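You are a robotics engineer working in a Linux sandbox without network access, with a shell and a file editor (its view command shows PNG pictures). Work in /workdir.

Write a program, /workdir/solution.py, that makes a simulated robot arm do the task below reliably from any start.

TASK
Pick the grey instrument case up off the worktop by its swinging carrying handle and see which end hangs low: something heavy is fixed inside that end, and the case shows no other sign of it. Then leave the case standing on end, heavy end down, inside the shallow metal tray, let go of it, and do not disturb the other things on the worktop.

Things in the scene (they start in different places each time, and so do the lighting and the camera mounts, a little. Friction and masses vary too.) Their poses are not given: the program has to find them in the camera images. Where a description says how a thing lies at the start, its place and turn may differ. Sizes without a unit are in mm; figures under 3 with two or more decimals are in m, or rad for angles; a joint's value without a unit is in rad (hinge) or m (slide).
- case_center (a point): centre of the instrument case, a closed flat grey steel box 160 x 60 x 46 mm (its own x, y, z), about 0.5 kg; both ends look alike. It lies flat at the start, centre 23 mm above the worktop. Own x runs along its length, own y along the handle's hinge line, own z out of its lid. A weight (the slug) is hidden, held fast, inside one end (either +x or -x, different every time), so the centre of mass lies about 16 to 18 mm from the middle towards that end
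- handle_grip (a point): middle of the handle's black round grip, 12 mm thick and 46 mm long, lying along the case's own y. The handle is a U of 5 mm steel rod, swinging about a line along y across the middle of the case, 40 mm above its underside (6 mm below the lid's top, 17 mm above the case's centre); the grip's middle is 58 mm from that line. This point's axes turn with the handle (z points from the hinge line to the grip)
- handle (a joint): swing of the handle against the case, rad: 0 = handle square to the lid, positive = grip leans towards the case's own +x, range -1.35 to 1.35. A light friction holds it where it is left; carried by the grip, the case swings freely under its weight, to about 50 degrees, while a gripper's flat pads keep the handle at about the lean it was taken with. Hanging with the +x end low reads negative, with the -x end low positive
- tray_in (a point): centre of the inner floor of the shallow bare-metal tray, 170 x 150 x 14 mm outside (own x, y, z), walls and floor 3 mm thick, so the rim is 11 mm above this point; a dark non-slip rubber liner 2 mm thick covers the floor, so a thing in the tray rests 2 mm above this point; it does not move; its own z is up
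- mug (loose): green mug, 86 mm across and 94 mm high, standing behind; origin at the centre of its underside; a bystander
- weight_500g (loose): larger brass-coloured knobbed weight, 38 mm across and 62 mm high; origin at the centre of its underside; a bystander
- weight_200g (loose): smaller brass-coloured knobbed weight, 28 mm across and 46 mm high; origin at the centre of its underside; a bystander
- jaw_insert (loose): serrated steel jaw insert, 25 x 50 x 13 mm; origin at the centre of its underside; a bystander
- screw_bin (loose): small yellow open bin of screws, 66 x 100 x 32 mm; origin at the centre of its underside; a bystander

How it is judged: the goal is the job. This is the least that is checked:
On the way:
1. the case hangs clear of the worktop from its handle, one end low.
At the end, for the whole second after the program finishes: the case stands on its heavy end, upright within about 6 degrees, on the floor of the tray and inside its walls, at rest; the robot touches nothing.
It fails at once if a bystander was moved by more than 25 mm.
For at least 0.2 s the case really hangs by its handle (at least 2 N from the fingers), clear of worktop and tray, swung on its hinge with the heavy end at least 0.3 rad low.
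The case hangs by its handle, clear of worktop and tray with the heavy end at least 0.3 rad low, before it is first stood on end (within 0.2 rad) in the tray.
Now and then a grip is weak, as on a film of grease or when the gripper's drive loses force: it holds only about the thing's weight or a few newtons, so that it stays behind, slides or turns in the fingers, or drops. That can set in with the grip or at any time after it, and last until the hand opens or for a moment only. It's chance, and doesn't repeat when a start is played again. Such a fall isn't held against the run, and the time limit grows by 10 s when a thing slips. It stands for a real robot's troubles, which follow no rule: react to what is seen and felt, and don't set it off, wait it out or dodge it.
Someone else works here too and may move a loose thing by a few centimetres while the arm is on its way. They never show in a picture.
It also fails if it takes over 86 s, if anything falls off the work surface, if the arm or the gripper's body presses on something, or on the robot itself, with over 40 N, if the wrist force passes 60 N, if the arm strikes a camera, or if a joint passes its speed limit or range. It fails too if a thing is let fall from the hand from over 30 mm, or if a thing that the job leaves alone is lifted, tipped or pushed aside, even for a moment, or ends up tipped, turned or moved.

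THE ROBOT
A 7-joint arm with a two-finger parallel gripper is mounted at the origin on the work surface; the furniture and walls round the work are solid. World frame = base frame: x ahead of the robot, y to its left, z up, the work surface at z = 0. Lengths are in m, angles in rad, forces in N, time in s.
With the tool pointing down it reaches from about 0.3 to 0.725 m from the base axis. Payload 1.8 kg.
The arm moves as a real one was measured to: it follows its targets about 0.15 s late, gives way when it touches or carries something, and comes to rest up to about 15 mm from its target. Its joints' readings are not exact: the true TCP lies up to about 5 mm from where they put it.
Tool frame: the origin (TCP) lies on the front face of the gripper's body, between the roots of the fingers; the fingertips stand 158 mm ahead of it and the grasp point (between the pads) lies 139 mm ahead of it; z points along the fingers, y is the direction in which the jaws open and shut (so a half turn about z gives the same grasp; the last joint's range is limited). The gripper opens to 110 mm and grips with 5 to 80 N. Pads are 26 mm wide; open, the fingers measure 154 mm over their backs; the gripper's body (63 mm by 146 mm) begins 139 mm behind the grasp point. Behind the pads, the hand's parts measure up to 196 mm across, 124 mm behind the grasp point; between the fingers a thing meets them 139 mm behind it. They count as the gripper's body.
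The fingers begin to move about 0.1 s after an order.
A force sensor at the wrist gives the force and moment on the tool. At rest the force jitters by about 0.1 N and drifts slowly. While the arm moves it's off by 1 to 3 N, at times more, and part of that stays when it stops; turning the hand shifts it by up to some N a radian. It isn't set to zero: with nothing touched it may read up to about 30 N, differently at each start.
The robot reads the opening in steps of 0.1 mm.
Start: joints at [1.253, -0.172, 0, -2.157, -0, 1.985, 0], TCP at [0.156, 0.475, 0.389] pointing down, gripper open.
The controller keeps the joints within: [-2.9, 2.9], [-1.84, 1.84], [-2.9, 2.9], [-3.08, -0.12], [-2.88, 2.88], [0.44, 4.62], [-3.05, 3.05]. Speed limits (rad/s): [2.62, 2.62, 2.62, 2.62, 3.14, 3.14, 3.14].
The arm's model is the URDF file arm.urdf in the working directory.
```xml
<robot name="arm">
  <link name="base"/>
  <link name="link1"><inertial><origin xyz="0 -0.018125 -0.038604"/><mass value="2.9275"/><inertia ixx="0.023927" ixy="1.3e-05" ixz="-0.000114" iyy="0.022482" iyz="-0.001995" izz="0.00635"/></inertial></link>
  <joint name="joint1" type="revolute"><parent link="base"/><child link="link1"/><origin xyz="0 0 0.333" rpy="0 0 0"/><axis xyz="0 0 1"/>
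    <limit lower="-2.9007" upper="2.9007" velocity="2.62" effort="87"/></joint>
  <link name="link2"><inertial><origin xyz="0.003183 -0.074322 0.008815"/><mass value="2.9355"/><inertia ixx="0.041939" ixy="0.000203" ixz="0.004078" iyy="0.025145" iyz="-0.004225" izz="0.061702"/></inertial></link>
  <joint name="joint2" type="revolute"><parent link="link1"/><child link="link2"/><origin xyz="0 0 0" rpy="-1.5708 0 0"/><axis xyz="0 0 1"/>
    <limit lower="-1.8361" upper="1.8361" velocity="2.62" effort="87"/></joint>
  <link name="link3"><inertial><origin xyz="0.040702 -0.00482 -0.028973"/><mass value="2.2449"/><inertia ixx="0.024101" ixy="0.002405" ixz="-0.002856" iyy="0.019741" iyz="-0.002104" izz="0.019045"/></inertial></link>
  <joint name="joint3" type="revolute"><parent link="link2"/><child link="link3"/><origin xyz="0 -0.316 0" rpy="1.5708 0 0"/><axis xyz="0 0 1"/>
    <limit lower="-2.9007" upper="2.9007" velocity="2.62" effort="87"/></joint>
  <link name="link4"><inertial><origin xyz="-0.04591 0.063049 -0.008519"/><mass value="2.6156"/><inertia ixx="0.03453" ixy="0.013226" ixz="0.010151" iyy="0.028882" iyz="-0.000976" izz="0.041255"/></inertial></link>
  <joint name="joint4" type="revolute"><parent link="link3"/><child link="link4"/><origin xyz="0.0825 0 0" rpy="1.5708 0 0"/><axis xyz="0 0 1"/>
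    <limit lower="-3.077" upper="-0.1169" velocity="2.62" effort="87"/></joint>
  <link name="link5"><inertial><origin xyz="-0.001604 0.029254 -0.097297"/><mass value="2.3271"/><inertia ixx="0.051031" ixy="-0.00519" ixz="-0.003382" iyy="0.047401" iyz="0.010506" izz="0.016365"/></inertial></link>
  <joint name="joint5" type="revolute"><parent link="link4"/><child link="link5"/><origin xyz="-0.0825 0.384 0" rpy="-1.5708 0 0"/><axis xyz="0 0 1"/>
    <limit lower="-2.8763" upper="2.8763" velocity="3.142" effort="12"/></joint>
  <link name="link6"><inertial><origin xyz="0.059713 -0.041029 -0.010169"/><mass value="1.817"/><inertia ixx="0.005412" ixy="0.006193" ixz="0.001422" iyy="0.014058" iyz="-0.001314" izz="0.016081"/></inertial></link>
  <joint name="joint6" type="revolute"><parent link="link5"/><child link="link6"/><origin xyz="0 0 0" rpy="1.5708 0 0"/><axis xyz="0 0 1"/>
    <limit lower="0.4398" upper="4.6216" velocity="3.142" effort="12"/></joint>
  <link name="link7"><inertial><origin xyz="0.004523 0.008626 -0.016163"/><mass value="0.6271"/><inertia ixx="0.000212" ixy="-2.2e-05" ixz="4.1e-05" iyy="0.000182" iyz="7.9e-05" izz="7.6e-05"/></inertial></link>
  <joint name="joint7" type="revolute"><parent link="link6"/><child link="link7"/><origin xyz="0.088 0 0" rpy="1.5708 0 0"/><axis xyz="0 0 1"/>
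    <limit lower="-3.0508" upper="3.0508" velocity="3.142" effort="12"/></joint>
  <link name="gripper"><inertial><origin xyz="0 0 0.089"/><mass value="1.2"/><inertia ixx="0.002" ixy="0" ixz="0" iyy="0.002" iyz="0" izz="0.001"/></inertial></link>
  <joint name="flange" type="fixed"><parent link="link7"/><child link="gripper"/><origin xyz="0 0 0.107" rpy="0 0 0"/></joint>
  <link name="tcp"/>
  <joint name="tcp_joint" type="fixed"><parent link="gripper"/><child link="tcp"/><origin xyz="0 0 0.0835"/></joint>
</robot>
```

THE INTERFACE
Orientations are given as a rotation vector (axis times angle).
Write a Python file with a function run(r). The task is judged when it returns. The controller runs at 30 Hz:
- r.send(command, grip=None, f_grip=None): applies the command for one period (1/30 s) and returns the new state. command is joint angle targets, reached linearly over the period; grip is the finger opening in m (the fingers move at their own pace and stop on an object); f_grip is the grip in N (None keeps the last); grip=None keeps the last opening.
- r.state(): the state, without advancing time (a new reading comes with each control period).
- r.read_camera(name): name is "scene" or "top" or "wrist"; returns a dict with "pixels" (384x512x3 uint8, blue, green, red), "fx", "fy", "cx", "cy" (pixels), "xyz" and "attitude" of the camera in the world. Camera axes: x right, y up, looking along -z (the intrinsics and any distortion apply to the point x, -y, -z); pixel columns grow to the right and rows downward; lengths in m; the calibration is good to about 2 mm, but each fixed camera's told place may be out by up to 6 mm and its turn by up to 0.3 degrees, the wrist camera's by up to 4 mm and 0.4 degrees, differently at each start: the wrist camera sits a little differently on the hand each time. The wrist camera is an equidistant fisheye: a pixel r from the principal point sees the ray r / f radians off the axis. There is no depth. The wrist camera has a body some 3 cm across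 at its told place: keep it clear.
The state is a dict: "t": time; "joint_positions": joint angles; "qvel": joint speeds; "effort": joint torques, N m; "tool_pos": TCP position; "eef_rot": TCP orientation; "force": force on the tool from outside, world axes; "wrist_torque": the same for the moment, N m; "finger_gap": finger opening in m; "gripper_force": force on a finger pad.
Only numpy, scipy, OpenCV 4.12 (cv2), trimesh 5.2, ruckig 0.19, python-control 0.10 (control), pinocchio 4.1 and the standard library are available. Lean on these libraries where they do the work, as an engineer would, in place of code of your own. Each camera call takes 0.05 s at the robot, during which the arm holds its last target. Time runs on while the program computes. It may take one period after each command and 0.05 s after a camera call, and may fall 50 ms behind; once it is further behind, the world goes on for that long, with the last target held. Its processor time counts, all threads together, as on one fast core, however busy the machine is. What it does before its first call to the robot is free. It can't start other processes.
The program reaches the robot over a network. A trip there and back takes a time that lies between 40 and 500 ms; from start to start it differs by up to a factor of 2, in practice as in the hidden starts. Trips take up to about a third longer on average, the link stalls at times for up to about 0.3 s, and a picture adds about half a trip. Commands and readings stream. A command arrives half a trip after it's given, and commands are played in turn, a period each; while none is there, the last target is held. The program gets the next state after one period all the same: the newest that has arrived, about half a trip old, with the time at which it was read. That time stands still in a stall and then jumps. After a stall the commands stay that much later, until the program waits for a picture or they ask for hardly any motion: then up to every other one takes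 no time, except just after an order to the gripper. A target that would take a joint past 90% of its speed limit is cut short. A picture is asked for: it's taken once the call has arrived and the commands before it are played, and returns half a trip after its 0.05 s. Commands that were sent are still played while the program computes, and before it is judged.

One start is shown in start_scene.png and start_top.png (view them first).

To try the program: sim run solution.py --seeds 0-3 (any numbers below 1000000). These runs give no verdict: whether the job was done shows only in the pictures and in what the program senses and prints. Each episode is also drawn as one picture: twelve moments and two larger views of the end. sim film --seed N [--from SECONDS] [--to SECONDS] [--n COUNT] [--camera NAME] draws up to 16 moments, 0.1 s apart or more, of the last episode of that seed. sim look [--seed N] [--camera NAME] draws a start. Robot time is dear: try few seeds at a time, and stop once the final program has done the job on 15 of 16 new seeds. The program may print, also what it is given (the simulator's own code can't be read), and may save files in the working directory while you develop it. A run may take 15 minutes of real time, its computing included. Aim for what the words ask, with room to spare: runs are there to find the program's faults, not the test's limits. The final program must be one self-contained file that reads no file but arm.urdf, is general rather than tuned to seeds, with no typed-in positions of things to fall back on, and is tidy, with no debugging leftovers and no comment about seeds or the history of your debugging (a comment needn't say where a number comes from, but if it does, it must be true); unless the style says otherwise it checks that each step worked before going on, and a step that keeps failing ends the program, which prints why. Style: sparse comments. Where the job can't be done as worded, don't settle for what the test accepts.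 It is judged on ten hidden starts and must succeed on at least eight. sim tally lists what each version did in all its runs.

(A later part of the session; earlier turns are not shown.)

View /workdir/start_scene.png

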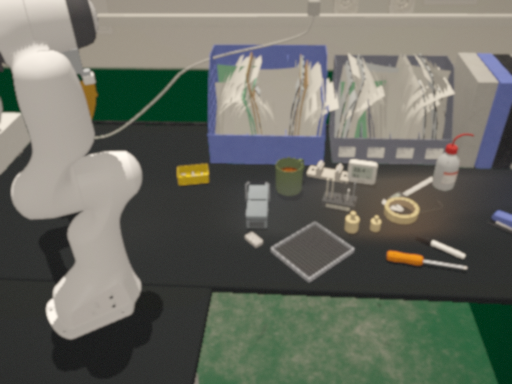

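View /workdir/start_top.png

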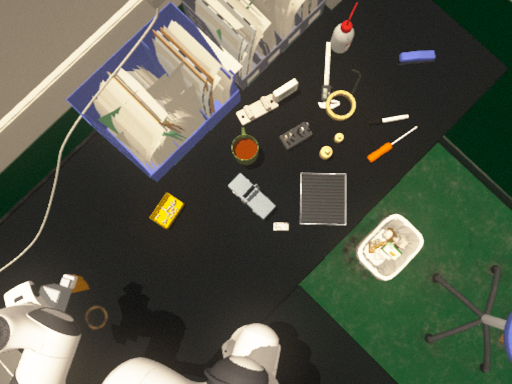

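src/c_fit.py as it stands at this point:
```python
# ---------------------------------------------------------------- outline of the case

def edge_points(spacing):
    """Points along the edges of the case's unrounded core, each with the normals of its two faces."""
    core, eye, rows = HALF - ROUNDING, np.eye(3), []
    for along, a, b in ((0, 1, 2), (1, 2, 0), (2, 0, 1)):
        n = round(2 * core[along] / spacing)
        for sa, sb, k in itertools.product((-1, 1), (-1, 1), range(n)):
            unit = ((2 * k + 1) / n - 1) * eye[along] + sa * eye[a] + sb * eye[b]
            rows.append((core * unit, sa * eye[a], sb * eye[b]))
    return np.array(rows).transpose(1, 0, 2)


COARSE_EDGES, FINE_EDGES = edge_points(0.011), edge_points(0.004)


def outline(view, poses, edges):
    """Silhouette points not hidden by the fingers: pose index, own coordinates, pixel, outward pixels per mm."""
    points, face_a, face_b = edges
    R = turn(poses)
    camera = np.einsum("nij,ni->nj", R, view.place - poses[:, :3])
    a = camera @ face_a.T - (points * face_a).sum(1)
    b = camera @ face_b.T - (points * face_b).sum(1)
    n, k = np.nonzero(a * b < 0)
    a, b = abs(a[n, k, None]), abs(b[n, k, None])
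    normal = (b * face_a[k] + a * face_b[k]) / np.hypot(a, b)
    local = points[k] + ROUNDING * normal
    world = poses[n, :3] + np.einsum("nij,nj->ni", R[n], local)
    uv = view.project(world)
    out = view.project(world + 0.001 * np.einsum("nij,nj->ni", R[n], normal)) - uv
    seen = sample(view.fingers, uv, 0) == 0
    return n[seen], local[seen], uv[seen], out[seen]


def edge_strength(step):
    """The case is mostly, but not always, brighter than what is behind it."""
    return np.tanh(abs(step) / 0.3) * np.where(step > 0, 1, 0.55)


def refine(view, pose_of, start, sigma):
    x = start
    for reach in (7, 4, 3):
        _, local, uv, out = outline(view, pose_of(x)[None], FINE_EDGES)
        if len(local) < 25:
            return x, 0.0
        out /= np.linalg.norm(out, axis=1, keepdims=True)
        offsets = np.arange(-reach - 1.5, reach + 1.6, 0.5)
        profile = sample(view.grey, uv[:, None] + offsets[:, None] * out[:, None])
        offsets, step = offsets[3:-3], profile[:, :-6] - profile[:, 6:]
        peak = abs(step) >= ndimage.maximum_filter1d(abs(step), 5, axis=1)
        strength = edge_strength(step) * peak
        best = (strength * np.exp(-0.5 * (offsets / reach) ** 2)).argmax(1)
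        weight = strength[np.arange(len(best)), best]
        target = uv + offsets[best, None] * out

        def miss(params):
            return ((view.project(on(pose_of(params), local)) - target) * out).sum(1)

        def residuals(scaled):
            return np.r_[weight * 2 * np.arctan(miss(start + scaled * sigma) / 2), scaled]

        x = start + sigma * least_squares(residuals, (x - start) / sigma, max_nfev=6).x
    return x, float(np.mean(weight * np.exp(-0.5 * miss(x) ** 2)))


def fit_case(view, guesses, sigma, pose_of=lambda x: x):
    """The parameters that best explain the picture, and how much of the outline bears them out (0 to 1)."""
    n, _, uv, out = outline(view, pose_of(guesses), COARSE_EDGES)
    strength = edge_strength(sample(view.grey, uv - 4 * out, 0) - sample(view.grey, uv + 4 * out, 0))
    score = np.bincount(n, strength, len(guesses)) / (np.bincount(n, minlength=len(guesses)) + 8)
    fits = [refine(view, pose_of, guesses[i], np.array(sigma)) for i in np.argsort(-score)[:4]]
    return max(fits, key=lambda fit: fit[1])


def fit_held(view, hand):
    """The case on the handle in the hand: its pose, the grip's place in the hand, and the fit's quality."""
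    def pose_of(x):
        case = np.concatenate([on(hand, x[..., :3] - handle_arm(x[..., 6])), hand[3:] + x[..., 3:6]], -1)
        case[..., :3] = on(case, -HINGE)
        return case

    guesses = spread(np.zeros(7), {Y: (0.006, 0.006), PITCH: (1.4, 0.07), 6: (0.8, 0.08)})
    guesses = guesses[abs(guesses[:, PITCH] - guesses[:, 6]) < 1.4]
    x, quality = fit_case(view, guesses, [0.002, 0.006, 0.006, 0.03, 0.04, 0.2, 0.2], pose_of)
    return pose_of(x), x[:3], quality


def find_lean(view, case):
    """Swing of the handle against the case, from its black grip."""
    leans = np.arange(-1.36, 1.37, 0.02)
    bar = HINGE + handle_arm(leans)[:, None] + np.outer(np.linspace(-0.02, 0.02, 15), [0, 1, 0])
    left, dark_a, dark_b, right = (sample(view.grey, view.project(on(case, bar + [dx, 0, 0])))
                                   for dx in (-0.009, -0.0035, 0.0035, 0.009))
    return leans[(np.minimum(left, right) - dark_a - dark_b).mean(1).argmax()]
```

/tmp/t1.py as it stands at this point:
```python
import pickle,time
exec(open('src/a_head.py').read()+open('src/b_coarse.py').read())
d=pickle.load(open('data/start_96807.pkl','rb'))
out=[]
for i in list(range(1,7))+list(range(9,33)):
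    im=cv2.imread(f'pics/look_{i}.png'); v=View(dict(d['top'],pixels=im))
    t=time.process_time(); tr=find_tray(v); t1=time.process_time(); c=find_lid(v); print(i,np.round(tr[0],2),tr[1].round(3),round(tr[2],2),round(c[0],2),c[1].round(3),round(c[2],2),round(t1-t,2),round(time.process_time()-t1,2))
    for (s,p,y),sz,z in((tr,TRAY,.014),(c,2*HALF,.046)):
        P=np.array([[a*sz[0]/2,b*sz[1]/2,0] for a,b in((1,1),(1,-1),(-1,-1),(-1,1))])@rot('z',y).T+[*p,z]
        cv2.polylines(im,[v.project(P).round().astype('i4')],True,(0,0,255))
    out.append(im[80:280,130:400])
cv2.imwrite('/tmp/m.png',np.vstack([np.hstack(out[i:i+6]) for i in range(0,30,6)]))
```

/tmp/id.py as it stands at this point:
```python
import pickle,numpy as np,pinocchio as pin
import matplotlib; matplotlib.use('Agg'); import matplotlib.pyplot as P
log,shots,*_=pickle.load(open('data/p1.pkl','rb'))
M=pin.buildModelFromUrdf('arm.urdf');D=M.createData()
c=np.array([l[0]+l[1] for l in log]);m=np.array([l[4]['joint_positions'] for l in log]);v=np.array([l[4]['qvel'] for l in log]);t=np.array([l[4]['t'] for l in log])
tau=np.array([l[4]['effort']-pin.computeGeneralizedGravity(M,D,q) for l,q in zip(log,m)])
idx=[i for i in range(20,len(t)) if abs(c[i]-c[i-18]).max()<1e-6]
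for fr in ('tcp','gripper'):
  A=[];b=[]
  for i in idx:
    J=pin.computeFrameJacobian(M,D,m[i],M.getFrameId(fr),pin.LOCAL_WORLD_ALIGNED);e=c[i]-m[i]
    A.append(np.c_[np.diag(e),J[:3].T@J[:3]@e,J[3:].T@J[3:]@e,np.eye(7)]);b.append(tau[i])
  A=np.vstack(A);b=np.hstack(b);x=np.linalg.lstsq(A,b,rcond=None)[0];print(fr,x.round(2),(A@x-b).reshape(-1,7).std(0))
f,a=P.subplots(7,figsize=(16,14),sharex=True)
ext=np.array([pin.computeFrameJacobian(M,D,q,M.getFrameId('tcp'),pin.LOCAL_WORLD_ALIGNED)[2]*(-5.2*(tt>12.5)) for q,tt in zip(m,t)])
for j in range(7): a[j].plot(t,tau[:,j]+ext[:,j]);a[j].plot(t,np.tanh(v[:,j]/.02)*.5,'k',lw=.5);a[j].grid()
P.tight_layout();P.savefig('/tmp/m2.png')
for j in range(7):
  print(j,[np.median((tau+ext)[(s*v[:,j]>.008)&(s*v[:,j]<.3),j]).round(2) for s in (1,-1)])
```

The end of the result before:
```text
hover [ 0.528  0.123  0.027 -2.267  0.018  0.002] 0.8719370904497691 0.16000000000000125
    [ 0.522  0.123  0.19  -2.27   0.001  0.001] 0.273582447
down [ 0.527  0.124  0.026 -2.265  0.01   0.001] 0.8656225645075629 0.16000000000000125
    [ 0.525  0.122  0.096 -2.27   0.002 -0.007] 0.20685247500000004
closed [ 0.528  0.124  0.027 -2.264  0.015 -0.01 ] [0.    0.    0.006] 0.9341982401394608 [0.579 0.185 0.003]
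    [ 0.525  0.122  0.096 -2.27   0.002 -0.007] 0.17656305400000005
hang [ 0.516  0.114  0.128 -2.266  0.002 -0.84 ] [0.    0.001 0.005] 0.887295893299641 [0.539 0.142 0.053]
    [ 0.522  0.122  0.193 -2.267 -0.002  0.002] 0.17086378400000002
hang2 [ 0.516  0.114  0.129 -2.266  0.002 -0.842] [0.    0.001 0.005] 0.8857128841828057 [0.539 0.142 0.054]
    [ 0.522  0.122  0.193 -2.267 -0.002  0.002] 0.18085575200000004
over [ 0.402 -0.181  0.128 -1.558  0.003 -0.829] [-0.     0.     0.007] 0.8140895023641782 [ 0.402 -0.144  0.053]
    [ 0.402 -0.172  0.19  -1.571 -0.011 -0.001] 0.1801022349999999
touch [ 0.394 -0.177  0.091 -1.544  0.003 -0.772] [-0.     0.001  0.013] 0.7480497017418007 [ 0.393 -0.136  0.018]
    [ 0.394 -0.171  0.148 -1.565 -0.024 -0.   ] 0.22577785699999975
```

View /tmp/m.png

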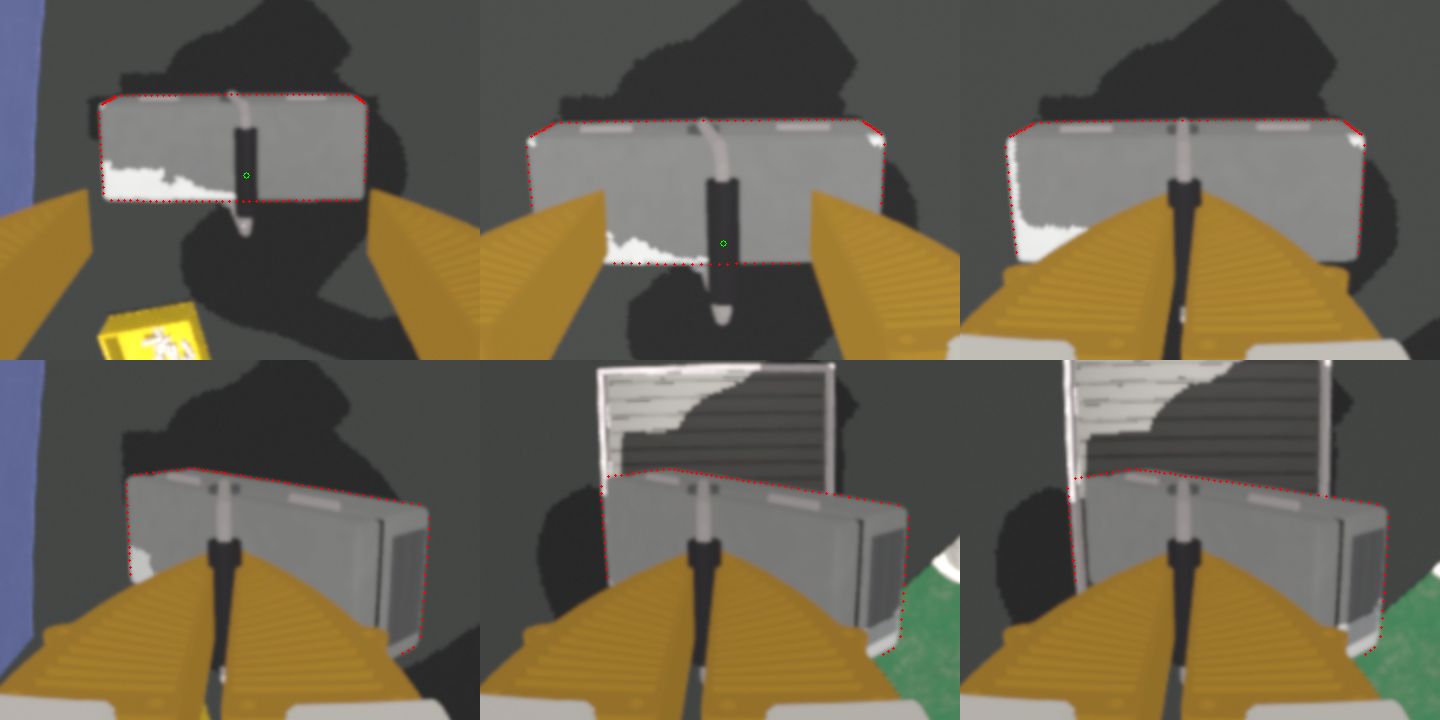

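```bash
cd /workdir; python3 - <<'E'
s=open('src/c_fit.py').read()
s=s.replace("""        peak = abs(step) >= ndimage.maximum_filter1d(abs(step), 5, axis=1)
        strength = edge_strength(step) * peak
""","""        slope = abs(np.exp(profile[:, 1:-5]) - np.exp(profile[:, 5:-1]))
        strength = edge_strength(step) * (slope >= ndimage.maximum_filter1d(slope, 5, axis=1))
""").replace("[0.002, 0.006, 0.006, 0.03, 0.04, 0.2, 0.2]","[0.002, 0.005, 0.002, 0.02, 0.03, 0.2, 0.2]")
open('src/c_fit.py','w').write(s)
E
cat > src/d_route.py <<'E'
# ---------------------------------------------------------------- way to the tray

def covers(pose, size, margin):
    return box_distance(GRID - pose[:2], size, pose[YAW]) < margin


def bare_worktop(view):
    plan = cv2.GaussianBlur(view.plan(0.01), (0, 0), 0.7)
    high, low = plan.max(2), plan.min(2)
    level = np.median(high[high < 100])
    return (high < 1.4 * level + 8) & (high - low < 0.2 * level + 9)


def obstacle_heights(top, tray, case):
    """Height over GRID of what else stands about; all but the jaw insert and the bin count as tall as the mug."""
    things = ~(bare_worktop(top) | covers(tray, TRAY, 0.007) | covers(case, 2 * HALF, 0.015)
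               | covers(case, (0.07, 0.09), 0.012))
    labels, count = ndimage.label(ndimage.binary_opening(things, np.ones((2, 2))))
    blue, green, red = cv2.split(top.plan(0.01))
    yellow = (blue < 0.45 * green) & (abs(red - 1.1 * green) < 0.25 * green) & (red > 80)
    heights = np.zeros(things.shape, np.float32)
    for label in range(1, count + 1):
        blob = labels == label
        area = blob.sum() * CELL ** 2
        if area < 0.003 and blue[blob].mean() > 0.75 * red[blob].mean():
            heights[blob] = 0.013
        elif area < 0.011 and yellow[blob].mean() > 0.4:
            heights[blob] = 0.032
        else:
            heights[blob] = 0.095
    return heights


def allow_for_moves(heights, views):
    """Loose things may have been moved since: spread them over what is not seen to be bare now."""
    spread_out = cv2.dilate(heights, cv2.getStructuringElement(cv2.MORPH_ELLIPSE, (33, 33)))
    taken = ~np.any([bare_worktop(view) for view in views], axis=0)
    return spread_out * ndimage.binary_opening(taken, np.ones((3, 3)))


def plan_route(heights, start, goal, heavy):
    """A bowed path for the hand that can be travelled low, and the height of what it has to clear."""
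    across = np.cross(goal[:3] - start[:3], [0, 0, 1])
    across = np.r_[across / max(np.linalg.norm(across), 0.3), 0, 0, 0]
    # The hanging case is a wedge, lowest 30 mm from the hinge towards its heavy end.
    x, y = np.meshgrid(np.arange(-0.135, 0.086, 0.008), np.arange(-0.048, 0.049, 0.008))
    x, y = x.ravel(), y.ravel()
    rise = np.maximum(abs(x - 0.03) - 0.025, 0)
    footprint = np.c_[heavy * x, y, 0 * x]
    best = (np.inf, None, None)
    for bow, turning in itertools.product(np.arange(-0.14, 0.141, 0.02), (-0.9, 0.0, 0.9)):
        bend = 4 * bow * across + np.eye(6)[YAW] * turning * (goal[YAW] - start[YAW])

        def path(u, bend=bend):
            return start + u * (goal - start) + u * (1 - u) * bend

        poses = path(np.linspace(0, 1, 50)[:, None])
        below = sample(heights, (on(poses[:, None], footprint)[..., :2] - GRID[0, 0]) / CELL, 0)
        to_clear = max((below - rise).max(), TRAY_RIM)
        strain = np.maximum(abs(np.hypot(poses[:, X], poses[:, Y]) - 0.5) - 0.14, 0).max()
        cost = to_clear + 0.05 * (below > 0).any(1).mean() + 0.1 * abs(bow) + 0.002 * abs(turning) + 3 * strain
        if cost < best[0]:
            best = (cost, path, to_clear)
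    return best[1:]


E
cat > src/e_arm.py <<'E'
# ---------------------------------------------------------------- arm

TOOL_AXES = np.array([[0.0, 1, 0], [1, 0, 0], [0, 0, -1]])
# Stiffness and friction were fitted to logged joint torques.
JOINT_STIFFNESS = np.diag([40.0, 30, 50, 25, 35, 25, 10])
FLANGE_STIFFNESS = np.diag([750.0] * 3 + [15.0] * 3)
FRICTION = np.array([0.8, 1.1, 0.55, 0.95, 0.75, 0.8, 0.45])
TORQUE_OFFSET = np.array([0.0, -1.1, -0.15, 0.72, 0.19, -0.03, 0.05])


class Arm:
    def __init__(self, robot):
        self.model = pin.buildModelFromUrdf("arm.urdf")
        self.data = self.model.createData()
        self.robot = robot
        self.state = robot.state()
        self.joints = np.array(self.state["joint_positions"])
        self.pose = self.measured()
        self.direction = np.zeros(7)
        self.torque = np.zeros(7)
        self.forces = [np.array(self.state["force"])]
        self.load = 0.0
        self.holding = False

    def measured(self):
        R = Rotation.from_rotvec(self.state["eef_rot"]).as_matrix()
        return make_pose(self.state["tool_pos"] + GRASP * R[:, 2], R @ TOOL_AXES)

    def force(self, samples=6):
        return np.median(self.forces[-samples:], axis=0)

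    def look(self, camera):
        shot = self.robot.read_camera(camera)
        self.state = self.robot.state()
        return View(shot, camera == "wrist")

    def jacobian(self, joints, frame):
        return pin.computeFrameJacobian(self.model, self.data, joints, self.model.getFrameId(frame),
                                        pin.LOCAL_WORLD_ALIGNED)

    def solve(self, pose, joints):
        R = turn(pose) @ TOOL_AXES
        tcp = pose[:3] - GRASP * R[:, 2]
        for _ in range(30):
            J = self.jacobian(joints, "tcp")
            now = pin.updateFramePlacement(self.model, self.data, self.model.getFrameId("tcp"))
            error = np.r_[tcp - now.translation, pin.log3(R @ now.rotation.T)]
            if abs(error).max() < 1e-5:
                break
            inverse = J.T @ np.linalg.inv(J @ J.T + 1e-6 * np.eye(6))
            change = inverse @ error
            elbow_up = -joints[2] * np.eye(7)[2] * min(8 * np.linalg.norm(change), 1)
            joints = joints + change + elbow_up - inverse @ J @ elbow_up
        margin = np.minimum(joints - self.model.lowerPositionLimit, self.model.upperPositionLimit - joints)
        if abs(error).max() > 1e-3 or margin.min() < 0.08:
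            raise Setback("a pose is out of the arm's reach")
        return joints

    def tick(self, **gripper):
        """Send the joint targets, led by as much as friction and the load would hold the arm back."""
        wanted = TORQUE_OFFSET + FRICTION * self.direction + self.load * self.jacobian(self.joints, "tcp")[Z]
        self.torque += 0.25 * (wanted - self.torque)
        J = self.jacobian(self.joints, "gripper")
        lead = np.linalg.solve(JOINT_STIFFNESS + J.T @ FLANGE_STIFFNESS @ J, self.torque)
        self.state = self.robot.send(self.joints + lead, **gripper)
        self.forces.append(np.array(self.state["force"]))
        if self.holding and self.state["finger_gap"] < 0.003:
            self.holding, self.load = False, 0.0
            raise Setback("the handle slipped out of the fingers")

    def follow(self, path, speed, until=None):
        """Travel along path(0..1); returns True if until() cut it short."""
        steps = np.diff([path(u) for u in np.linspace(0, 1, 11)], axis=0)
        length = np.linalg.norm(steps * [1, 1, 1, 0.15, 0.25, 0.25], axis=1).sum() + 1e-6
        request, profile = ruckig.InputParameter(1), ruckig.Trajectory(1)
        request.target_position = [length]
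        request.max_velocity, request.max_acceleration, request.max_jerk = [speed], [2 * speed], [6 * speed]
        ruckig.Ruckig(1).calculate(request, profile)
        free = self.force()
        for t in np.arange(DT, profile.duration + DT, DT):
            pose = path(profile.at_time(min(t, profile.duration))[0][0] / length)
            joints = self.solve(pose, self.joints)
            self.direction = np.clip(self.direction + (joints - self.joints) / 0.0015, -1, 1)
            self.pose, self.joints = pose, joints
            self.tick()
            if until and until():
                return True
            push = self.force(3) - free
            if np.linalg.norm(push) > 22 and push @ steps.sum(0)[:3] < 0:
                raise Setback("the hand ran into something")
        return False

    def move(self, goal, speed, until=None):
        start = self.pose
        return self.follow(lambda u: start + u * (goal - start), speed, until)

    def wait(self, seconds):
        end = self.state["t"] + seconds
        for _ in range(round(seconds / DT)):
            self.tick()
        while self.state["t"] < end:
            self.tick()

    def settle(self):
        self.wait(0.4)
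        for _ in range(40):
            if abs(self.state["qvel"]).max() < 0.015:
                break
            self.tick()

    def grip(self, gap, force):
        """Move the fingers and wait until they have arrived or stopped on something."""
        self.holding = False
        self.tick(grip=gap, f_grip=force)
        self.wait(0.4)
        for _ in range(12):
            before = self.state["finger_gap"]
            self.wait(0.1)
            now = self.state["finger_gap"]
            if abs(now - before) < 0.0003 and abs(now - gap) < 0.016:
                break


E
cat > src/f_job.py <<'E'
# ---------------------------------------------------------------- the job

OPEN = 0.110
GRIP_FORCE = 50.0
HOVER = 0.19
CLEARANCE = 0.022
FINAL_LEAN = 0.8
GOOD_FIT = 0.45
ATTEMPTS = 5


def hand_yaw(pose):
    """Of the two yaws that put the jaws along the pose's x, the one with the camera facing outward."""
    square = np.arctan2(pose[Y], pose[X]) - np.pi / 2
    return square + wrap(pose[YAW] - square, np.pi)


class Job:
    def __init__(self, robot):
        self.arm = Arm(robot)
        self.aside = self.arm.pose
        self.tray = None
        self.heights = None
        self.has_hung = False

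    def attempt(self):
        case = self.survey()
        case = self.take_handle(case)
        hanging = self.lift()
        self.carry(hanging)
        self.touch_down(TRAY_FLOOR)
        self.roll_upright()
        self.let_go()
        if not self.stands_in_tray():
            raise Setback("the case is not standing in the tray")

    def survey(self):
        top = self.arm.look("top")
        if self.tray is None:
            self.tray = find_tray(top)
        case = find_lid(top, 1.8 if self.has_hung else 1.0)
        self.heights = obstacle_heights(top, self.tray, case)
        case[YAW] = hand_yaw(case)
        return case

    def see_lying(self, guess):
        view = self.arm.look("wrist")
        on_rim = self.has_hung and box_distance(guess[:2] - self.tray[:2], TRAY, self.tray[YAW]) < 0.085
        rise, tilt = (0.008, 0.1) if on_rim else (0.0, 0.005)
        guess = np.r_[guess[:2], HALF[2] + rise, guess[YAW], 0, 0]
        guesses = spread(guess, {X: (0.06, 0.006), Y: (0.06, 0.006), YAW: (0.5, 0.1)})
        case, quality = fit_case(view, guesses, [0.01, 0.01, 0.002 + rise / 3, 0.1, tilt, tilt])
        if quality < GOOD_FIT:
            raise Setback("the case is not lying below the hand")
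        return view, case, find_lean(view, case)

    def see_held(self):
        for _ in range(3):
            view = self.arm.look("wrist")
            hand = self.arm.measured()
            case, grip, quality = fit_held(view, hand)
            if quality > GOOD_FIT:
                self.case = case
                return case
        raise Setback("the case is not to be made out in the hand")

    def take_handle(self, case):
        arm = self.arm
        for _ in range(5):
            arm.move(np.r_[case[:2], HOVER, case[YAW], 0, 0], 0.35)
            arm.settle()
            overview, case, lean = self.see_lying(case)
            if abs(lean) > 0.6:
                self.raise_handle(case, lean)
                continue
            # Closing the jaws above the hinge swings a leaning handle upright.
            grasp = np.r_[on(case, HINGE + [0, 0, HANDLE - 0.002]), case[3:]]
            self.descend(grasp)
            _, seen, _ = self.see_lying(case)
            moved = np.linalg.norm(seen[:2] - case[:2]) > 0.006 or abs(seen[YAW] - case[YAW]) > 0.08
            case = seen
            if moved:
                arm.move(np.r_[arm.pose[:2], HOVER, arm.pose[3:]], 0.25)
                continue
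            miss = grasp[:3] - arm.measured()[:3]
            if np.linalg.norm(miss) > 0.004:
                arm.move(shifted(arm.pose, np.clip(miss, -0.012, 0.012)), 0.05)
                arm.settle()
            self.unloaded = arm.force()[Z]
            arm.grip(0.0, GRIP_FORCE)
            if not 0.004 < arm.state["finger_gap"] < 0.016:
                raise Setback("the fingers did not close on the grip")
            arm.holding = True
            self.case = case
            fresh = allow_for_moves(self.heights, [overview, arm.look("top")])
            known = covers(case, 2 * HALF, 0.02) | covers(self.tray, TRAY, 0.01)
            self.heights = np.maximum(self.heights, fresh * ~known)
            return case
        raise Setback("the handle could not be lined up with the fingers")

    def descend(self, goal):
        arm = self.arm
        above = np.r_[goal[:2], arm.pose[Z], goal[3:]]
        if np.linalg.norm((above - arm.pose)[:4] * [1, 1, 1, 0.08]) > 0.02:
            arm.move(above, 0.2)
        arm.move(goal, 0.15)
        arm.settle()

    def raise_handle(self, case, lean):
        """Pinch a folded handle lightly with the fingertips and swing it up."""
        arm = self.arm
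        grip = HINGE + handle_arm(lean)
        short = max(HALF[2] + FINGERTIP + 0.001 - grip[Z], 0)

        def path(u):
            return np.r_[on(case, HINGE + handle_arm(lean * (1 - u)) + [0, 0, short * (1 - u / 2)]), case[3:]]

        arm.tick(grip=0.04)
        self.descend(path(0))
        arm.grip(0.0, 6.0)
        arm.follow(path, 0.08)
        arm.settle()
        self.let_go()

    def lift(self):
        arm = self.arm
        arm.load = 5.0
        arm.move(np.r_[arm.pose[:2], 0.18, arm.pose[YAW], 0, 0], 0.06)
        arm.settle()
        weight = self.unloaded - arm.force()[Z]
        case = self.see_held()
        if weight < 2.0 or abs(case[PITCH]) < 0.4 or low_edge(case)[Z] < 0.01:
            raise Setback("the case does not hang freely with one end low")
        self.has_hung = True
        self.heavy = np.sign(case[PITCH])
        print(f"the case hangs {np.degrees(abs(case[PITCH])):.0f} degrees low at its "
              f"{'right' if self.heavy > 0 else 'left'} end in the wrist picture ({weight:.1f} N)")
        return case

    def carry(self, case):
        """Bring the low edge to where rolling the case upright will leave it in the middle of the tray."""
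        arm = self.arm
        hand = arm.measured()
        edge = (low_edge(case) - hand[:3]) @ turn(hand)
        # The hand will lean over the heavy end: sideways and a little towards the base suits the arm.
        yaw = np.arctan2(self.tray[Y], self.tray[X]) - np.pi / 2 - 0.2 * self.heavy
        spot = np.r_[self.tray[:3], yaw, 0, 0]
        goal = np.r_[on(spot, [-self.heavy * HALF[2], 0, 0] - edge)[:2], arm.pose[Z], yaw, 0, 0]
        path, to_clear = plan_route(self.heights, arm.pose, goal, self.heavy)
        climb = [0, 0, max(to_clear + CLEARANCE - low_edge(case)[Z], 0)]
        arm.move(shifted(arm.pose, climb), 0.1)
        arm.follow(lambda u: shifted(path(u), climb), 0.18)
        arm.settle()
        if self.see_held()[PITCH] * self.heavy < 0.4:
            raise Setback("the case no longer hangs as it did")

    def touch_down(self, floor):
        arm = self.arm
        seen_from = arm.measured()
        arm.move(shifted(arm.pose, [0, 0, min(floor + 0.018 - low_edge(self.case)[Z], 0)]), 0.1)
        arm.wait(0.3)
        hanging = arm.force()[Z]
        if not arm.move(shifted(arm.pose, [0, 0, -0.05]), 0.015, lambda: arm.force(3)[Z] > hanging + 2.5):
            raise Setback("the case's low edge met nothing")
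        self.case = shifted(self.case, (arm.measured() - seen_from)[:3])
        arm.load = 0.0
        arm.move(np.r_[arm.pose[:2], arm.measured()[Z] - 0.002, arm.pose[3:]], 0.05)

    def roll(self, pitch, tilt):
        """Roll the case about its low edge to the given pitch while the hand, and the handle in it, tilt."""
        arm, case, start = self.arm, self.case, self.arm.pose
        axis = turn(case)[:, Y]
        lever = on(case, HINGE) - low_edge(case)
        handle = arm.measured()[:3] - on(case, HINGE)
        swings = np.array([pitch - case[PITCH], tilt - start[PITCH]])

        def path(u):
            swung = Rotation.from_rotvec(np.outer(u * swings, axis)).apply([lever, handle])
            return shifted(start, swung.sum(0) - lever - handle, u * swings[1])

        arm.follow(path, 0.09)
        arm.settle()

    def roll_upright(self):
        for _ in range(3):
            self.roll(self.heavy * np.pi / 2, self.heavy * FINAL_LEAN)
            if abs(self.see_held()[PITCH] - self.heavy * np.pi / 2) < 0.1:
                return
        raise Setback("the case would not come upright")

    def let_go(self):
        arm = self.arm
        arm.load = 0.0
        arm.grip(max(0.045, arm.state["finger_gap"]), 20.0)
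        arm.move(np.r_[on(arm.pose, [0, 0, 0.09]), arm.pose[3:]], 0.15)
        arm.tick(grip=OPEN)
        arm.settle()

    def stands_in_tray(self):
        view = self.arm.look("wrist")
        guess = np.r_[self.tray[:2], TRAY_FLOOR + HALF[0], self.arm.pose[YAW], 0, self.heavy * np.pi / 2]
        guesses = spread(guess, {X: (0.06, 0.005), Y: (0.06, 0.005), YAW: (0.45, 0.15)})
        case, quality = fit_case(view, guesses, [0.01, 0.01, 0.003, 0.15, 0.03, 0.03])
        corners = on(case, HALF * list(itertools.product([self.heavy], (-1, 1), (-1, 1))))
        to_wall = -box_distance(corners[:, :2] - self.tray[:2], TRAY - 0.006, self.tray[YAW]).max()
        tilt = np.linalg.norm((case - guess)[ROLL:])
        if quality < GOOD_FIT or tilt > 0.1 or to_wall < -0.01:
            return False
        print(f"the case stands on its heavy end, about {1000 * to_wall:.0f} mm from the tray's nearest wall")
        return True

    def recover(self):
        """Free the hand; returns True if the job turns out to be done, else clears the top camera's view."""
        arm = self.arm
        if arm.holding:
            if arm.load:
                self.touch_down(0.0)
            self.roll(0.0, 0.0)
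        self.let_go()
        if self.has_hung and self.stands_in_tray():
            return True
        arm.move(np.r_[arm.pose[:2], self.aside[Z], arm.pose[YAW], 0, 0], 0.3)
        arm.move(self.aside, 0.4)
        arm.settle()
        return False


def run(r):
    job = Job(r)
    for _ in range(ATTEMPTS):
        try:
            job.attempt()
            return
        except Setback as why:
            print(f"setback at {job.arm.state['t']:.1f} s: {why}")
        try:
            if job.recover():
                return
        except Setback as why:
            print(f"giving up, as the arm could not get clear: {why}")
            return
    print(f"giving up after {ATTEMPTS} attempts")
E
cat > src/z_debug.py <<'E'


import pickle as _pk, traceback as _tb
np.set_printoptions(precision=3, suppress=True, linewidth=200)
_L={'log':[],'shots':[],'fits':[],'routes':[]}; _G={}
_run,_tick,_fit,_plan,_settle,_lean=run,Arm.tick,fit_case,plan_route,Arm.settle,find_lean
def _t(self,**k):
    _G['arm']=self
    if 'hook' in _G: k=_G['hook'](self,k)
    try:_tick(self,**k)
    finally:_L['log'].append((self.joints.copy(),self.torque.copy(),self.pose.copy(),self.measured(),self.state,self.load))
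Arm.tick=_t
def _lk(self,camera):
    _G['arm']=self
    shot=self.robot.read_camera(camera); self.state=self.robot.state(); _L['shots'].append((camera,shot,self.measured(),self.state['t'])); v=View(shot,camera=='wrist'); v.i=len(_L['shots'])-1; return v
Arm.look=_lk
def fit_case(view,g,s,pose_of=lambda x:x):
    x,q=_fit(view,g,s,pose_of); _L['fits'].append((view.i,pose_of(x),q,g.mean(0),s)); a=_G['arm']; e=a.measured()-a.pose; e[3]=wrap(e[3])
    print(' t%.1f fit'%a.state['t'],pose_of(x),'q%.2f'%q,x[[0,1,2,6]] if len(x)>6 else '','err',(e*1e3).round().astype(int),'F',(a.force()-a.forces[0]).round(1),'g%.0f'%a.state['gripper_force']); return x,q
def find_lean(v,c):
    l=_lean(v,c); print('   lean %.2f'%l); return l
def plan_route(h,s,g,hv):
    p,c=_plan(h,s,g,hv); _L['routes'].append((h,p(np.linspace(0,1,30)[:,None]))); print('   clear %.3f'%c); return p,c
def run(r):
    try:_run(r)
    except Exception: print(_tb.format_exc())
    name='data/r%d.pkl'%(int(abs(_L['shots'][0][1]['xyz'][0])*1e7)%100000); print(name); _pk.dump(_L,open(name,'wb'))
E
cat > mk.sh <<'E'
cd /workdir; cat src/[a-f]_*.py > solution.py; cat solution.py src/z_debug.py > dbg.py
E
cat > show.py <<'E'
import sys,pickle
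from solution import *
import matplotlib; matplotlib.use('Agg'); import matplotlib.pyplot as P
rows=[];names=sys.argv[1:]
f,A=P.subplots(4,len(names),figsize=(18,11),squeeze=False,sharex='col')
for k,n in enumerate(names):
    L=pickle.load(open(f'data/r{n}.pkl','rb'));out=[]
    for i,p,q,*_ in L['fits']:
        cam,shot,h,t=L['shots'][i];v=View(shot,cam=='wrist');im=cv2.resize(shot['pixels'],None,fx=2,fy=2)
        for u in outline(v,p[None],FINE_EDGES)[2]: cv2.circle(im,tuple((u*2+.5).round().astype(int)),2,(0,0,255),-1)
        im=cv2.resize(im[160:620,200:800],(320,245),interpolation=cv2.INTER_AREA);cv2.putText(im,'%s %.1f q%.2f'%(n,t,q),(3,15),0,.5,(0,255,0));out.append(im)
    for h,p in L['routes']:
        im=cv2.cvtColor((np.sqrt(h/.1)*255).astype('u1'),cv2.COLOR_GRAY2BGR)
        cv2.polylines(im,[((p[:,:2]-GRID[0,0])/CELL).astype('i4')],False,(0,0,255));out.append(cv2.resize(np.ascontiguousarray(im.transpose(1,0,2)[::-1,::-1]),(320,245)))
    out+=[out[0]*0]*(-len(out)%6);rows+=[np.hstack(out[i:i+6]) for i in range(0,len(out),6)]
    log=L['log'];t=[l[4]['t'] for l in log];a=A[:,k]
    a[0].plot(t,[l[2][:3] for l in log],'--');a[0].plot(t,[l[3][:3] for l in log]);a[1].plot(t,[l[4]['force']-log[0][4]['force'] for l in log]);a[2].plot(t,[[l[4]['finger_gap']*1e3,l[4]['gripper_force']] for l in log]);a[3].plot(t[8:],[(l[3]-m[2])[:3]*1e3 for l,m in zip(log[8:],log)]);a[3].set_ylim(-20,20);[x.grid() for x in a]
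cv2.imwrite('/tmp/m.png',np.vstack(rows));P.tight_layout();P.savefig('/tmp/m2.png')
E
sh mk.sh; python3 -c "
import scipy;print(scipy.__version__)
from solution import *
print(on(np.zeros((5,1,6)),np.ones((3,3))).shape)"; sim run dbg.py --seeds 11-11
```

```text
1.16.1
seed 11: ran (11.3 s, 1.07 s of it while the program computed)
  peaks (forces smoothed over 0.04 s; joint_speed as a share of its limit): {'wrist_N': 5.61, 'joint_speed': 0.25}
  printed:
     t3.7 fit [ 0.522  0.145  0.022 -1.411  0.    -0.001] q0.91  err [ 3  1 -1  2  6  2] F [-0.1  0.2 -0. ] g0
       lean -0.32
     t6.0 fit [ 0.521  0.147  0.022 -1.409  0.    -0.   ] q0.93  err [ 0  0 -2  3 -2  1] F [-0.1 -0.3  0.1] g0
       lean -0.34
     t9.9 fit [ 0.519  0.159  0.11  -1.408  0.005  0.738] q0.95 [ 0.    -0.001  0.002  0.032] err [ 0  1 -1  3  1  3] F [-0.2  0.1 -5.1] g50
    the case hangs 42 degrees low at its right end in the wrist picture (5.3 N)
    Traceback (most recent call last):
      File "/workdir/dbg.py", line 713, in run
        try:_run(r)
            ~~~~^^^
      File "/workdir/dbg.py", line 678, in run
        job.attempt()
        ~~~~~~~~~~~^^
      File "/workdir/dbg.py", line 476, in attempt
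        self.carry(hanging)
        ~~~~~~~~~~^^^^^^^^^
      File "/workdir/dbg.py", line 595, in carry
        path, to_clear = plan_route(self.heights, arm.pose, goal, self.heavy)
                         ~~~~~~~~~~^^^^^^^^^^^^^^^^^^^^^^^^^^^^^^^^^^^^^^^^^^
      File "/workdir/dbg.py", line 711, in plan_route
        p,c=_plan(h,s,g,hv); _L['routes'].append((h,p(np.linspace(0,1,30)[:,None]))); print('   clear %.3f'%c); return p,c
            ~~~~~^^^^^^^^^^
      File "/workdir/dbg.py", line 315, in plan_route
        below = sample(heights, (on(poses[:, None], footprint)[..., :2] - GRID[0, 0]) / CELL, 0)
                                 ~~^^^^^^^^^^^^^^^^^^^^^^^^^^^
      File "/workdir/dbg.py", line 50, in on
        return pose[..., :3] + np.einsum("...ij,...j->...i", turn(pose), local)
                                                             ~~~~^^^^^^
      File "/workdir/dbg.py", line 41, in turn
        return Rotation.from_euler("ZXY", pose[..., 3:]).as_matrix()
               ~~~~~~~~~~~~~~~~~~~^^^^^^^^^^^^^^^^^^^^^^
      File "scipy/spatial/transform/_rotation.pyx", line 1428, in scipy.spatial.transform._rotation.Rotation.from_euler
      File "scipy/spatial/transform/_rotation.pyx", line 541, in scipy.spatial.transform._rotation._format_angles
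    ValueError: Expected `angles` to be at most 2-dimensional with width equal to number of axes specified, got (50, 1, 3) for shape
    
    data/r9662.pkl
seed 11 drawn, picture: /workdir/pics/film_3_11.png
1 run
Traceback (most recent call last):
  File "<string>", line 4, in <module>
    print(on(np.zeros((5,1,6)),np.ones((3,3))).shape)
          ~~^^^^^^^^^^^^^^^^^^^^^^^^^^^^^^^^^^
  File "/workdir/solution.py", line 50, in on
    return pose[..., :3] + np.einsum("...ij,...j->...i", turn(pose), local)
                                                         ~~~~^^^^^^
  File "/workdir/solution.py", line 41, in turn
    return Rotation.from_euler("ZXY", pose[..., 3:]).as_matrix()
           ~~~~~~~~~~~~~~~~~~~^^^^^^^^^^^^^^^^^^^^^^
  File "scipy/spatial/transform/_rotation.pyx", line 1428, in scipy.spatial.transform._rotation.Rotation.from_euler
  File "scipy/spatial/transform/_rotation.pyx", line 541, in scipy.spatial.transform._rotation._format_angles
ValueError: Expected `angles` to be at most 2-dimensional with width equal to number of axes specified, got (5, 1, 3) for shape
```

```bash
cd /workdir; python3 - <<'E'
s=open('src/a_head.py').read()
s=s.replace('pose[..., 3:]).as_matrix()','pose[..., 3:].reshape(-1, 3)).as_matrix().reshape(*pose.shape[:-1], 3, 3)')
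open('src/a_head.py','w').write(s)
E
sh mk.sh; cat > /tmp/t3.py <<'E'
import pickle,time,sys; sys.path.insert(0,'.')
from solution import *
np.set_printoptions(precision=2,suppress=True,linewidth=200)
d=pickle.load(open('data/start_96807.pkl','rb'))
class R:
    def state(s): return d['s']
arm=Arm(R());out=[]
for i in list(range(1,7))+list(range(9,33)):
    im=cv2.imread(f'pics/look_{i}.png'); v=View(dict(d['top'],pixels=im),False)
    tr=find_tray(v);c=find_lid(v);h=obstacle_heights(v,tr,c);hv=(-1)**i
    s=np.r_[c[:2],.18,hand_yaw(c),0,0];g=np.r_[tr[:2],.18,np.arctan2(tr[1],tr[0])-np.pi/2-.2*hv,0,0];g[:3]=on(g,[-.051*hv,0,0])
    p,cl=plan_route(h,s,g,hv)
    e=np.r_[on(g,[.11*hv,0,-.06]),g[3],0,.8*hv];e2=np.r_[on(e,[0,0,.09]),e[3:]]
    q=arm.joints;Q=[]
    for a,b in((arm.pose,s),(s,g),(g,e),(e,e2)):
        for u in np.linspace(0,1,40): q=arm.solve(a+u*(b-a),q);Q.append(q)
    print(i,hv,'%.3f'%cl,tr[:2],q,np.minimum(Q-arm.model.lowerPositionLimit,arm.model.upperPositionLimit-Q).min())
    o=v.plan(.01).astype('u1')//2;o[h>0]=(0,255,0);o[h>.02]=(0,255,255);o[h>.05]=(255,255,255)
    cv2.polylines(o,[((p(np.linspace(0,1,30)[:,None])[:,:2]-GRID[0,0])/CELL).astype('i4')],False,(0,0,255));out.append(o.transpose(1,0,2)[::-1,::-1][:,30:350])
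cv2.imwrite('/tmp/m.png',np.vstack([np.hstack(out[i:i+6]) for i in range(0,30,6)]))
E
OMP_NUM_THREADS=1 python3 /tmp/t3.py
```

View /tmp/m.png

```text
1 -1 0.014 [ 0.47 -0.27] [ 0.06  0.25  0.04 -1.97 -0.74  1.75  0.74] 0.6890281849206521
2 1 0.014 [ 0.56 -0.26] [-0.97  0.4  -0.03 -1.74  0.76  1.73 -0.66] 0.5623266939936133
3 -1 0.014 [ 0.48 -0.23] [ 0.14  0.22  0.05 -2.01 -0.73  1.75  0.76] 0.5847008897015256
4 1 0.014 [ 0.41 -0.17] [-1.07  0.05 -0.06 -2.23  0.68  1.74 -0.84] 0.5711573206320923
5 -1 0.014 [ 0.49 -0.19] [ 0.24  0.2   0.05 -2.03 -0.73  1.75  0.76] 0.4882810596843319
6 1 0.014 [ 0.53 -0.22] [-0.95  0.31 -0.04 -1.89  0.75  1.75 -0.71] 0.7723073703057062
9 -1 0.014 [ 0.5  -0.17] [ 0.27  0.21  0.05 -2.02 -0.73  1.75  0.76] 0.6987608722996912
10 1 0.014 [ 0.54 -0.19] [-0.91  0.3  -0.04 -1.89  0.75  1.75 -0.71] 0.7912629527267385
11 -1 0.014 [ 0.52 -0.26] [ 0.09  0.34  0.04 -1.84 -0.75  1.74  0.69] 0.6365692145201449
12 1 0.014 [ 0.44 -0.18] [-1.02  0.1  -0.05 -2.16  0.7   1.75 -0.81] 0.6590912580243997
13 -1 0.014 [ 0.53 -0.24] [ 0.13  0.33  0.04 -1.85 -0.75  1.74  0.7 ] 0.6213503997738337
14 1 0.032 [ 0.38 -0.13] [-1.07 -0.04 -0.06 -2.33  0.64  1.73 -0.89] 0.4379813279389655
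15 -1 0.014 [ 0.52 -0.2 ] [ 0.2   0.28  0.04 -1.93 -0.74  1.75  0.73] 0.6093277441067748
16 1 0.014 [ 0.46 -0.2 ] [-1.02  0.16 -0.05 -2.09  0.72  1.75 -0.79] 0.5817188489893113
17 -1 0.014 [ 0.48 -0.21] [ 0.19  0.2   0.05 -2.04 -0.73  1.75  0.77] 0.4914666771276788
18 1 0.014 [ 0.46 -0.26] [-1.12  0.21 -0.05 -2.01  0.73  1.75 -0.76] 0.5772172108573059
19 -1 0.014 [ 0.42 -0.15] [ 0.34  0.03  0.06 -2.25 -0.67  1.74  0.85] 0.550482916680282
20 1 0.014 [ 0.48 -0.25] [-1.07  0.25 -0.04 -1.96  0.74  1.75 -0.74] 0.6882534984405009
21 -1 0.014 [ 0.48 -0.15] [ 0.32  0.15  0.05 -2.1  -0.71  1.75  0.79] 0.6972821832975233
22 1 0.014 [ 0.52 -0.2 ] [-0.94  0.27 -0.04 -1.93  0.74  1.75 -0.73] 0.6780470220609822
23 -1 0.014 [ 0.53 -0.19] [ 0.21  0.29  0.04 -1.91 -0.74  1.75  0.72] 0.6330322300467133
24 1 0.014 [ 0.5  -0.22] [-0.99  0.25 -0.04 -1.96  0.74  1.75 -0.74] 0.6849504009117093
25 -1 0.014 [ 0.49 -0.25] [ 0.11  0.26  0.04 -1.95 -0.74  1.75  0.73] 0.7256288736125085
26 1 0.014 [ 0.51 -0.26] [-1.03  0.31 -0.04 -1.88  0.75  1.74 -0.71] 0.7982910484756256
27 -1 0.014 [ 0.53 -0.19] [ 0.23  0.29  0.04 -1.91 -0.74  1.75  0.72] 0.5850590684709447
28 1 0.014 [ 0.49 -0.29] [-1.1   0.3  -0.04 -1.9   0.75  1.75 -0.71] 0.534431610147311
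29 -1 0.019 [ 0.53 -0.23] [ 0.15  0.33  0.04 -1.85 -0.75  1.74  0.7 ] 0.5950066290507627
30 1 0.014 [ 0.42 -0.16] [-1.04  0.06 -0.06 -2.22  0.68  1.74 -0.84] 0.5862758964969208
31 -1 0.014 [ 0.43 -0.15] [ 0.33  0.06  0.06 -2.22 -0.68  1.74  0.84] 0.5487481578179283
32 1 0.014 [ 0.44 -0.24] [-1.12  0.14 -0.05 -2.11  0.71  1.75 -0.79] 0.5164602109732579
```

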